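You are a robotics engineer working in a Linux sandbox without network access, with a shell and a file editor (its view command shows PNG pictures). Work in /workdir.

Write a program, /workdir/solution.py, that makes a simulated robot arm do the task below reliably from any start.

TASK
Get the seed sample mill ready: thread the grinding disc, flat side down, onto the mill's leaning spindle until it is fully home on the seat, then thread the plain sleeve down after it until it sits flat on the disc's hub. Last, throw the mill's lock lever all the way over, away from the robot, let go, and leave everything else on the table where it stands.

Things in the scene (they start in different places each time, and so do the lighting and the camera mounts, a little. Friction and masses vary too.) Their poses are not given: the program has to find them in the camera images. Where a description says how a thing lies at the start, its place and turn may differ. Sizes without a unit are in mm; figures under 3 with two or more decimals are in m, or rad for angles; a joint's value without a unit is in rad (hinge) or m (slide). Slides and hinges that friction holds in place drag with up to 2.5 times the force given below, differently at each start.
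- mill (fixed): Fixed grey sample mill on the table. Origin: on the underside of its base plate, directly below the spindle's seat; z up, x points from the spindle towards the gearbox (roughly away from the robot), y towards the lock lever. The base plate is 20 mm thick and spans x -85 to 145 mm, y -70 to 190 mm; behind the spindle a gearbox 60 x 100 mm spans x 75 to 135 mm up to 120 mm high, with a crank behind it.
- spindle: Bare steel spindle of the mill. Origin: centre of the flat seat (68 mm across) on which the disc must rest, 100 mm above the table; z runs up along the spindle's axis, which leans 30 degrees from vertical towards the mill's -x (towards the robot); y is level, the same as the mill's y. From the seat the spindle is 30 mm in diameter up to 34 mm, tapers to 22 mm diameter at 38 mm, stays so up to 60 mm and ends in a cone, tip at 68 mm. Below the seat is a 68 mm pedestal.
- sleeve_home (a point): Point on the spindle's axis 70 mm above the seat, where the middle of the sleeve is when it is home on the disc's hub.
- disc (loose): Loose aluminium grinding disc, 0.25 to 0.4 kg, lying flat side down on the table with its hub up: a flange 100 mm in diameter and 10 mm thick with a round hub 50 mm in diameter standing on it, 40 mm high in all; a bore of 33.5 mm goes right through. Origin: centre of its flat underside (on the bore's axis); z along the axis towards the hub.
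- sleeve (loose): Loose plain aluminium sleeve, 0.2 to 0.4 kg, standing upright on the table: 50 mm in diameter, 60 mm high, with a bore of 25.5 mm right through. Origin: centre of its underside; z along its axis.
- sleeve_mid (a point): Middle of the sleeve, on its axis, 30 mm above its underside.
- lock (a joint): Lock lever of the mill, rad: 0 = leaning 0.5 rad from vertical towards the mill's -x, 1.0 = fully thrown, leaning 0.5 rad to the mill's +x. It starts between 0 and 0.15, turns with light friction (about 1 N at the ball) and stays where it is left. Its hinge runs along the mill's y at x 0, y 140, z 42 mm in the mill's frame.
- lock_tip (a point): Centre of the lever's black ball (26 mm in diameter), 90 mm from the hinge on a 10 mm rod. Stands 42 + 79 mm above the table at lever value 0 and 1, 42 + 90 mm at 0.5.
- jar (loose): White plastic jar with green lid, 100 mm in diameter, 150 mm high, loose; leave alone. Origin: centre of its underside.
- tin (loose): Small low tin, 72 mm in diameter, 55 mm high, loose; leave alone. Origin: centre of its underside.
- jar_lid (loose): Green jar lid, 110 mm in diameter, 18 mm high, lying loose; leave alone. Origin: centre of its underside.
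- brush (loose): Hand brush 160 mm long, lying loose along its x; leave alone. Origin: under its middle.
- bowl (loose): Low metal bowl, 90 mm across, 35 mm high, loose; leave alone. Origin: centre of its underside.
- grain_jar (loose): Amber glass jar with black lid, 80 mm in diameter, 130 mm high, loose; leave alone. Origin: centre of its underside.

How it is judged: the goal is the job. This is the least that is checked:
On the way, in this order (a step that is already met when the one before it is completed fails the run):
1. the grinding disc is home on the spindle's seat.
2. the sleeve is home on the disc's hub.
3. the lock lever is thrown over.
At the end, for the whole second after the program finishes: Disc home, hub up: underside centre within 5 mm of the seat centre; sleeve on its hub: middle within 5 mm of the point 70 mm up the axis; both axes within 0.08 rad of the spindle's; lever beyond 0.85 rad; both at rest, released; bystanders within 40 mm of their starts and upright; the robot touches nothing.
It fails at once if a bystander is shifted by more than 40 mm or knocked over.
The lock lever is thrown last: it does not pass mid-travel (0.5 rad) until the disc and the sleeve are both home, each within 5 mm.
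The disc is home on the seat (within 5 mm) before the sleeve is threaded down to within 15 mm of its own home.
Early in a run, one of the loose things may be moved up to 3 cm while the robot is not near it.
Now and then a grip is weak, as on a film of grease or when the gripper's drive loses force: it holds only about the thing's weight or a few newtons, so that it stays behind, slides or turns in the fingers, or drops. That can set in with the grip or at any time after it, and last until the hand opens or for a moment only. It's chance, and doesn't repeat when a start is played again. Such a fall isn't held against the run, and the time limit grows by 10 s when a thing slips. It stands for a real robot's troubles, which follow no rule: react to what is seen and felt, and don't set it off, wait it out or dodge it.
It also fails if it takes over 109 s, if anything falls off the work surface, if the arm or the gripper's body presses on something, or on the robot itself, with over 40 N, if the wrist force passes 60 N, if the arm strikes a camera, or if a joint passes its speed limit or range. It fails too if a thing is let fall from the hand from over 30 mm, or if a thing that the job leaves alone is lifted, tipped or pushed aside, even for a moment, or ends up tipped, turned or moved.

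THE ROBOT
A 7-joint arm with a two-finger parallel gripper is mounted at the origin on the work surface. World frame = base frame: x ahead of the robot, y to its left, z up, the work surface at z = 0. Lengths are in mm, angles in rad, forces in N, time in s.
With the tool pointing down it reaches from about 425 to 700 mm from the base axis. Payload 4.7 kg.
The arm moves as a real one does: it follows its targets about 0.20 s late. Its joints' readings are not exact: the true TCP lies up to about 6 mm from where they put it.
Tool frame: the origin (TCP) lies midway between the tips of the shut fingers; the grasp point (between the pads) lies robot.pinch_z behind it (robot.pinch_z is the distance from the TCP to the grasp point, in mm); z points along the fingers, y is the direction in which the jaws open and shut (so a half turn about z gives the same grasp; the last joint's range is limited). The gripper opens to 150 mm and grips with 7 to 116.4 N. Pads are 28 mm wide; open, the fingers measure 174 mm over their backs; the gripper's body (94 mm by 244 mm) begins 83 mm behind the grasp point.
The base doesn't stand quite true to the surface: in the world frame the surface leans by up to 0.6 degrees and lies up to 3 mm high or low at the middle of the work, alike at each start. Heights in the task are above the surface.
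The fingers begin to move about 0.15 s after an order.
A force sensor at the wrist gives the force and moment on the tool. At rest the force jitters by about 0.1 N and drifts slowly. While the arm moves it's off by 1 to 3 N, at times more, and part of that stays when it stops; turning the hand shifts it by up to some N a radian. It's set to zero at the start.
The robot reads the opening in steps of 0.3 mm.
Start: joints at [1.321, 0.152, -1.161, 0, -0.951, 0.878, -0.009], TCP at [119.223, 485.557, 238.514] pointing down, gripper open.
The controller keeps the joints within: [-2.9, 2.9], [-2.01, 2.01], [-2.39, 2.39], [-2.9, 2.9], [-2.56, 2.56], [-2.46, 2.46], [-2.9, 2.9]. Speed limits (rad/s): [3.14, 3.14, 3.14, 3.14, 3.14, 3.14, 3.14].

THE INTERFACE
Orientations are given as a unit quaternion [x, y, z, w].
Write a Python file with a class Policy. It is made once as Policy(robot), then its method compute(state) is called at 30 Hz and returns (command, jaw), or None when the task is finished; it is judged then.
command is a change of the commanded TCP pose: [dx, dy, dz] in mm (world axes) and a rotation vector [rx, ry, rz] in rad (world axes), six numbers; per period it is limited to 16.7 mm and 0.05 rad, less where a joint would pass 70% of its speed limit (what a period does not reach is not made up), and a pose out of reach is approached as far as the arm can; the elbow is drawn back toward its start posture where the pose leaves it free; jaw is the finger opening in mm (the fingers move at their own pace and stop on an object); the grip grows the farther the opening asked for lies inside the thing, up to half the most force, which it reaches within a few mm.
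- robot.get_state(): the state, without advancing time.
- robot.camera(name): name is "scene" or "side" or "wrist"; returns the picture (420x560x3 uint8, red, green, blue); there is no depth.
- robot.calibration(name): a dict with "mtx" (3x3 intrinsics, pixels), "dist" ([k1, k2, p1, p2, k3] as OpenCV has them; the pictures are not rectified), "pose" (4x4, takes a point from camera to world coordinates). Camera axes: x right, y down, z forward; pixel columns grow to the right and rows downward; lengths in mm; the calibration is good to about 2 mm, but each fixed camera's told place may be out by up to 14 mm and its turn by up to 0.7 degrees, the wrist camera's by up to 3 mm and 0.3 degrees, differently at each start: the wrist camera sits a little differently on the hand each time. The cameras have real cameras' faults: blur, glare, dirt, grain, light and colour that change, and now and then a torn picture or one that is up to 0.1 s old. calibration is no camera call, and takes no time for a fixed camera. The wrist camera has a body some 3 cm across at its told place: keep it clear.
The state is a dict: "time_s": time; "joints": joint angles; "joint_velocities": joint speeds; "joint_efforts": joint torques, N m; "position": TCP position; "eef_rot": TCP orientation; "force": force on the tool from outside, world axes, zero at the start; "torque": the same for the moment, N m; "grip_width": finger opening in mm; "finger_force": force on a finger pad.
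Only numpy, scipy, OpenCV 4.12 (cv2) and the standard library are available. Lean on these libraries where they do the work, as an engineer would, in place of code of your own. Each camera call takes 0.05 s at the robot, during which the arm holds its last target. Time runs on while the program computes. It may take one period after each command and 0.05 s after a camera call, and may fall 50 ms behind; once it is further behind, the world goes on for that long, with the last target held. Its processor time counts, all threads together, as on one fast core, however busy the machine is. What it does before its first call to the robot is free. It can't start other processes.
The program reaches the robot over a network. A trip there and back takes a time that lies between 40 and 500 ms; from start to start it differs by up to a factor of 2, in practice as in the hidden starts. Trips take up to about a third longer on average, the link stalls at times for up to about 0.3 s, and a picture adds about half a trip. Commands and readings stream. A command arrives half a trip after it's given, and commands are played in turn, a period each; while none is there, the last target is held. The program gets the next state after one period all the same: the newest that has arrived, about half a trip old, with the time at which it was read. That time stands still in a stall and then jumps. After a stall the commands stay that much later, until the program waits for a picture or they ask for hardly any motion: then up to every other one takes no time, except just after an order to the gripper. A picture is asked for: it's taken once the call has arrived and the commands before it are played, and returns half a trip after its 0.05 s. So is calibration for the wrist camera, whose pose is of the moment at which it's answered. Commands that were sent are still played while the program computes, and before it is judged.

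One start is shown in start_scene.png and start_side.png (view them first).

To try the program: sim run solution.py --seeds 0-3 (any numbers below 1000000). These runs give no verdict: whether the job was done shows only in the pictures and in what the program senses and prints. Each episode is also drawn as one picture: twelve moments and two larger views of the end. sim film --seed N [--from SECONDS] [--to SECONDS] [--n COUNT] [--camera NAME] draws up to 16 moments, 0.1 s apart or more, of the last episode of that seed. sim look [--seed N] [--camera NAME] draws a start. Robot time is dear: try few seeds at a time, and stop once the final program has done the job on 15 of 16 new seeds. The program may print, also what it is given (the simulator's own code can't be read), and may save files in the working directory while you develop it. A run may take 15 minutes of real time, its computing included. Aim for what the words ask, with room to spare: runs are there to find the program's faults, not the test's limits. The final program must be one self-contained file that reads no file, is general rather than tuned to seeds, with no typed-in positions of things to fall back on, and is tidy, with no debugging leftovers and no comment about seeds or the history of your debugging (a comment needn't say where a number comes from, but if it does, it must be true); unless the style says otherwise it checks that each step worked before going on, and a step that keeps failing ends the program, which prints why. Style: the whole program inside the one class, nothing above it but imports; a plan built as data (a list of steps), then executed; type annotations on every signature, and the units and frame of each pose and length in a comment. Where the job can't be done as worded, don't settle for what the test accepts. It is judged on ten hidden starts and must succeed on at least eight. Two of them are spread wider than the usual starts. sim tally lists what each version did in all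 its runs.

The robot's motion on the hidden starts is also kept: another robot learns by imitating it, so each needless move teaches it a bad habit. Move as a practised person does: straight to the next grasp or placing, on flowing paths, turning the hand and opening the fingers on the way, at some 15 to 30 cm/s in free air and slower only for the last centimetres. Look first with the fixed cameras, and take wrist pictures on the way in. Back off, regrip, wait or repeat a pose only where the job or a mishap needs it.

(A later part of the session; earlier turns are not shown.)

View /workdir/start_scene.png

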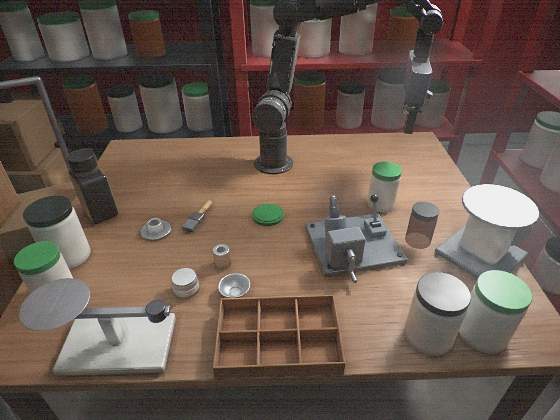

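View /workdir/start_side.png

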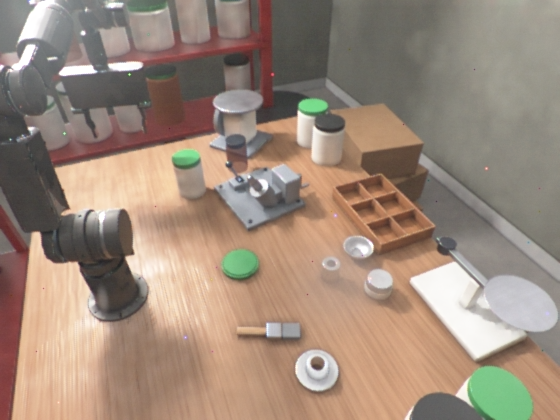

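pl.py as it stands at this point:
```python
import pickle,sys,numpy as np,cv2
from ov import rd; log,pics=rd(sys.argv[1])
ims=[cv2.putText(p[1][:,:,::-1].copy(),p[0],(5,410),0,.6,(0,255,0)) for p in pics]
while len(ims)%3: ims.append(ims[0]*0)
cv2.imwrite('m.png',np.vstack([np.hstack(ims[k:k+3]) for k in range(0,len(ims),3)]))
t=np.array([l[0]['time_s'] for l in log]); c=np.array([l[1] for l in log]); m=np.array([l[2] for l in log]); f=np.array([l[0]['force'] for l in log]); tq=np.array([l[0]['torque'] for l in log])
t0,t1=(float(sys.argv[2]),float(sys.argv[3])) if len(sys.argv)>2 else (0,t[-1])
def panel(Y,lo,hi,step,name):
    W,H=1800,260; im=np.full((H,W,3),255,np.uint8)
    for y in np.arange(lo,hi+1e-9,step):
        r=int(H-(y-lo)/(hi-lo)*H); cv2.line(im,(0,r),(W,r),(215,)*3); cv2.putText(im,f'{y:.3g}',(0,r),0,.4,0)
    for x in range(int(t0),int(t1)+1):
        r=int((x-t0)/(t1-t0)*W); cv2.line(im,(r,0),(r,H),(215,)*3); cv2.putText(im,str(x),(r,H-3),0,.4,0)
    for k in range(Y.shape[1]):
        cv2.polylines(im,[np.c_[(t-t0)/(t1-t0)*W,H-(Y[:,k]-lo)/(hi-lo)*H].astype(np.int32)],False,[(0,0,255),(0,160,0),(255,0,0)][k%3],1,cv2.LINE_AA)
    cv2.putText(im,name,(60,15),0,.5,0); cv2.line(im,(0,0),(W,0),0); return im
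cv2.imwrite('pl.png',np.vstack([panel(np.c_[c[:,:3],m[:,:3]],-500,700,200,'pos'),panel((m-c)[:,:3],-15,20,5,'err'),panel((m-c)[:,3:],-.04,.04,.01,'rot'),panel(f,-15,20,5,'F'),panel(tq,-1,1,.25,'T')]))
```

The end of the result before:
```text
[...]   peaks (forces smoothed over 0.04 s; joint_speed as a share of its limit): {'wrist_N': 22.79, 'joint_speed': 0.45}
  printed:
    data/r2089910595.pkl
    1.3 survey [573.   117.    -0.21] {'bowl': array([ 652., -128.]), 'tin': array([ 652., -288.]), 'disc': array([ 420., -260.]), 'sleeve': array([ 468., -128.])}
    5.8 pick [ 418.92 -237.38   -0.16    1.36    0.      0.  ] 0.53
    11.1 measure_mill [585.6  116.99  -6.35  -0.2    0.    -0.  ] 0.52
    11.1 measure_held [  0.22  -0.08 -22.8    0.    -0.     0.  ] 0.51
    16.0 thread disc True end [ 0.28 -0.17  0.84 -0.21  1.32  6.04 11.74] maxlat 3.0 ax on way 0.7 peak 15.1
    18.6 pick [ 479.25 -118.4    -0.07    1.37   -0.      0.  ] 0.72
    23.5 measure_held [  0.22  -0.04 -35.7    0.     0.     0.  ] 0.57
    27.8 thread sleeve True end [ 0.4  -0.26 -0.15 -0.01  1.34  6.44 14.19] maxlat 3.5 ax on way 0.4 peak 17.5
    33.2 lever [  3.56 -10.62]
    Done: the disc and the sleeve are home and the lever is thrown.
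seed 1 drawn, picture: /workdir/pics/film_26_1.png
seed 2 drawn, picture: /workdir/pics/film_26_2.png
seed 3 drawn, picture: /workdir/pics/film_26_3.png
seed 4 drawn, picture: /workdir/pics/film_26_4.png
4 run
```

```bash
cd /workdir; python3 pl.py r2089932932; python3 -c "
import cv2,numpy as np
im=[cv2.imread(f'pics/film_26_{i}.png')[675:,600:] for i in range(1,5)]
cv2.imwrite('m2.png',np.vstack([np.hstack(im[:2]),np.hstack(im[2:])]))"
```

View /workdir/m2.png

View /workdir/pl.png

View /workdir/m.png

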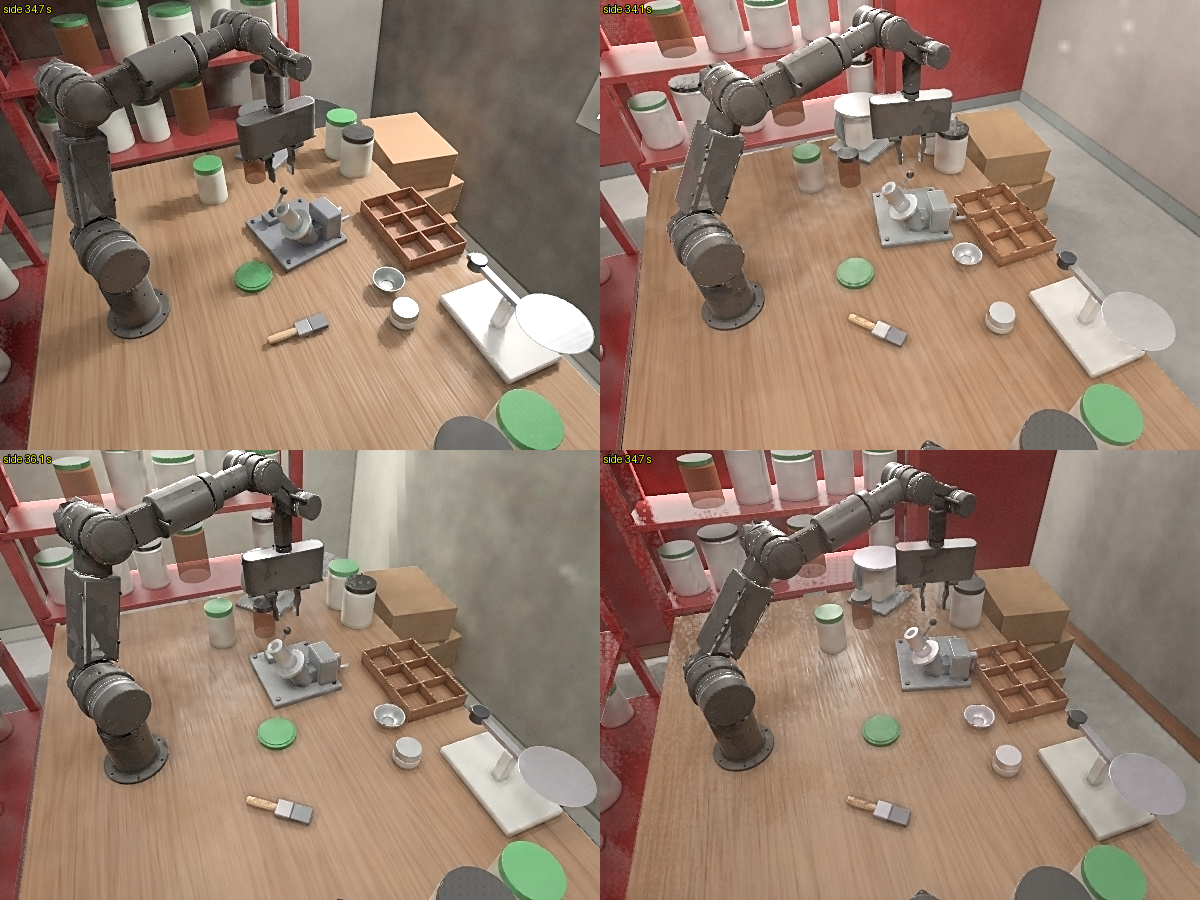

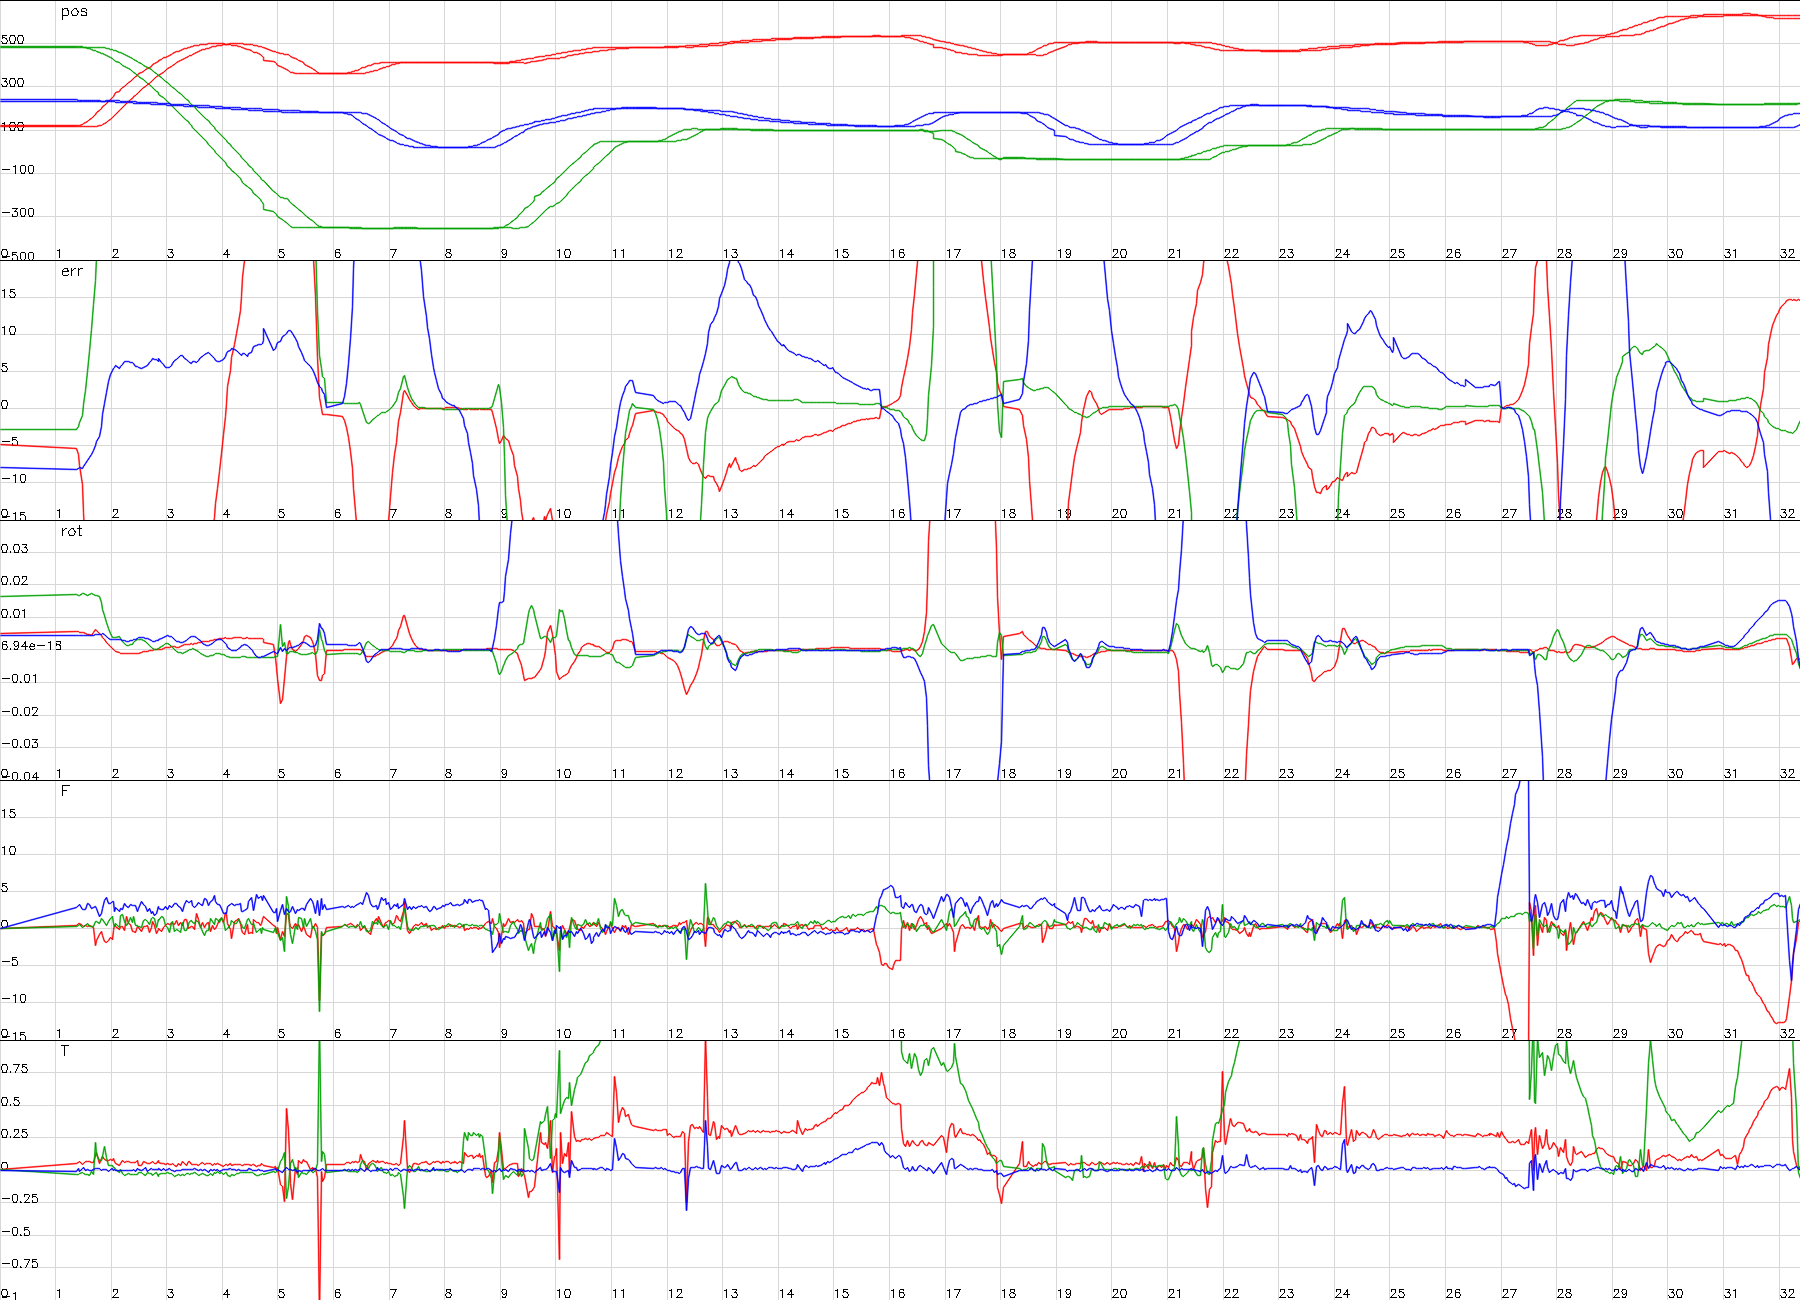

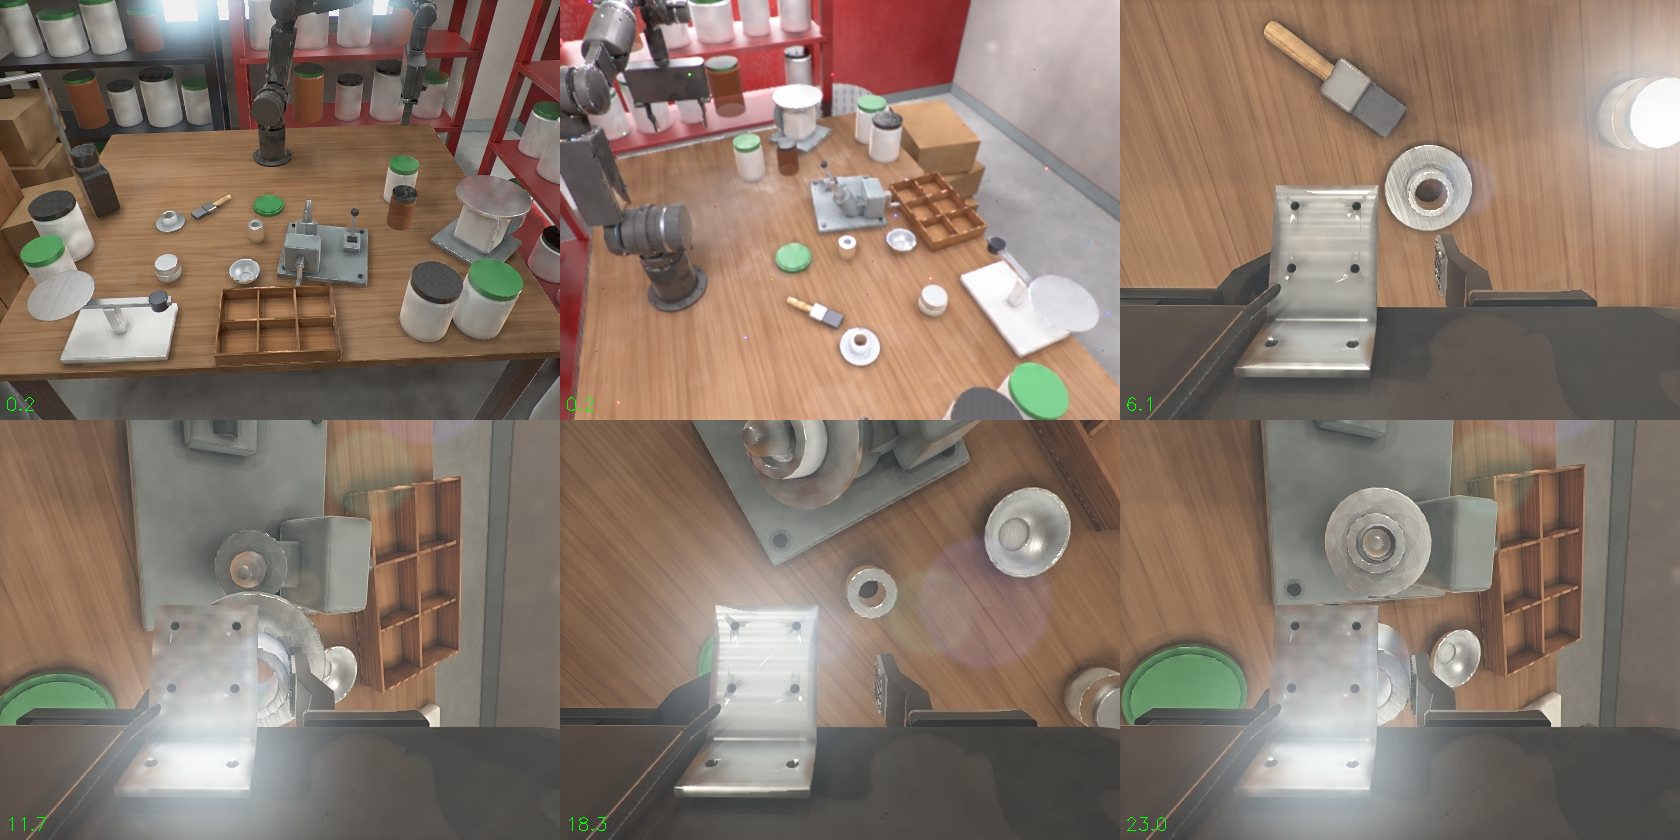

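```bash
cd /workdir; cat > exp_tail.py <<'E'

_Q=Policy
class Policy(_Q):
    def execute(s,steps):
        yield from s.survey()
        rng=np.random.default_rng()
        for part in ('sleeve','disc'):
            yield from s.pick(part)
            P=s.path([(s.holding(-78, s.TIP + 30), 260)]); k=int(len(P)*rng.uniform(.35,1.0)); 
            for i,p in enumerate(P):
                if i==k: s.jaw=52; s.note('drop',part,p,k/len(P))
                yield p
            yield from s.hold(10)
            top=np.r_[s.things[part][:2]*.4+.6*s.mill[:2]-[0,130],260,1.57,0,0]
            yield from s.path([(top,250)]); yield from s.settle(10); s.look('wrist')
E
cat solution.py dev_tail.py exp_tail.py > dev.py; sim run dev.py --seeds 5-8 | tee out2.txt
```

```text
seed 5: ran (23.39 s, 0.69 s of it while the program computed)
  peaks (forces smoothed over 0.04 s; joint_speed as a share of its limit): {'wrist_N': 6.66, 'joint_speed': 0.44}
  printed:
    data/r2296781630.pkl
    1.5 survey [578.    94.     0.16] {'bowl': array([ 684., -168.]), 'tin': array([ 680., -280.]), 'disc': array([ 460., -424.]), 'sleeve': array([ 476., -144.])}
    5.5 pick [ 477.5  -134.     -0.05    1.73   -0.      0.  ] 0.72
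    9.3 drop sleeve [526.75   6.72 211.72   1.73  -0.    -0.52] 0.9818181818181818
    14.1 pick [ 476.   -424.9    -0.14    1.73   -0.     -0.  ] 0.5
    18.1 drop disc [ 506.2  -196.33  154.49    1.73   -0.     -0.28] 0.632183908045977
seed 6: ran (23.87 s, 0.73 s of it while the program computed)
  peaks (forces smoothed over 0.04 s; joint_speed as a share of its limit): {'wrist_N': 7.24, 'joint_speed': 0.43}
  printed:
    data/r2296758748.pkl
    1.5 survey [568.   110.    -0.05] {'bowl': array([ 708., -144.]), 'tin': array([ 712., -256.]), 'disc': array([500., -92.]), 'sleeve': array([ 376., -344.])}
    6.5 pick [ 363.13 -342.86   -0.05    1.52   -0.      0.  ] 0.66
    10.2 drop sleeve [ 424.44 -173.07  158.98    1.52    0.     -0.24] 0.5903614457831325
    15.9 pick [ 480.47 -101.87   -0.13    1.52   -0.      0.  ] 0.56
    19.4 drop disc [497.61 -10.63 167.97   1.52   0.    -0.35] 0.7454545454545455
seed 7: ran (23.82 s, 0.72 s of it while the program computed)
  peaks (forces smoothed over 0.04 s; joint_speed as a share of its limit): {'wrist_N': 6.28, 'joint_speed': 0.45}
  printed:
    data/r2296902479.pkl
    1.3 survey [453.   143.    -0.12] {'bowl': array([ 688., -112.]), 'tin': array([ 692., -240.]), 'disc': array([ 384., -356.]), 'sleeve': array([ 580., -120.])}
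    5.0 pick [ 609.25 -118.37   -0.07    0.55   -0.      0.  ] 0.78
    8.8 drop sleeve [489.26 -18.19 165.94   0.78  -0.    -0.27] 0.6375
    14.7 pick [ 391.33 -358.24   -0.16    1.45   -0.     -0.  ] 0.57
    18.5 drop disc [ 388.85 -167.57  146.11    1.45   -0.     -0.23] 0.5813953488372093
seed 8: ran (24.73 s, 0.69 s of it while the program computed)
  peaks (forces smoothed over 0.04 s; joint_speed as a share of its limit): {'wrist_N': 7.96, 'joint_speed': 0.35}
  printed:
    data/r2296837834.pkl
    1.3 survey [563.   168.     0.15] {'bowl': array([ 712., -164.]), 'tin': array([ 696., -316.]), 'disc': array([ 540., -240.]), 'sleeve': array([ 384., -348.])}
    6.6 pick [ 372.9  -337.38   -0.07    1.72   -0.      0.  ] 0.73
    10.0 drop sleeve [ 406.75 -234.7   139.48    1.72    0.     -0.13] 0.45977011494252873
    16.0 pick [ 543.42 -224.2    -0.14    1.72   -0.      0.  ] 0.56
    20.0 drop disc [523.49   9.64 177.38   1.72   0.    -0.4 ] 0.7777777777777778
seed 5 drawn, picture: /workdir/pics/film_30_5.png
seed 6 drawn, picture: /workdir/pics/film_30_6.png
seed 7 drawn, picture: /workdir/pics/film_30_7.png
seed 8 drawn, picture: /workdir/pics/film_30_8.png
4 run
```

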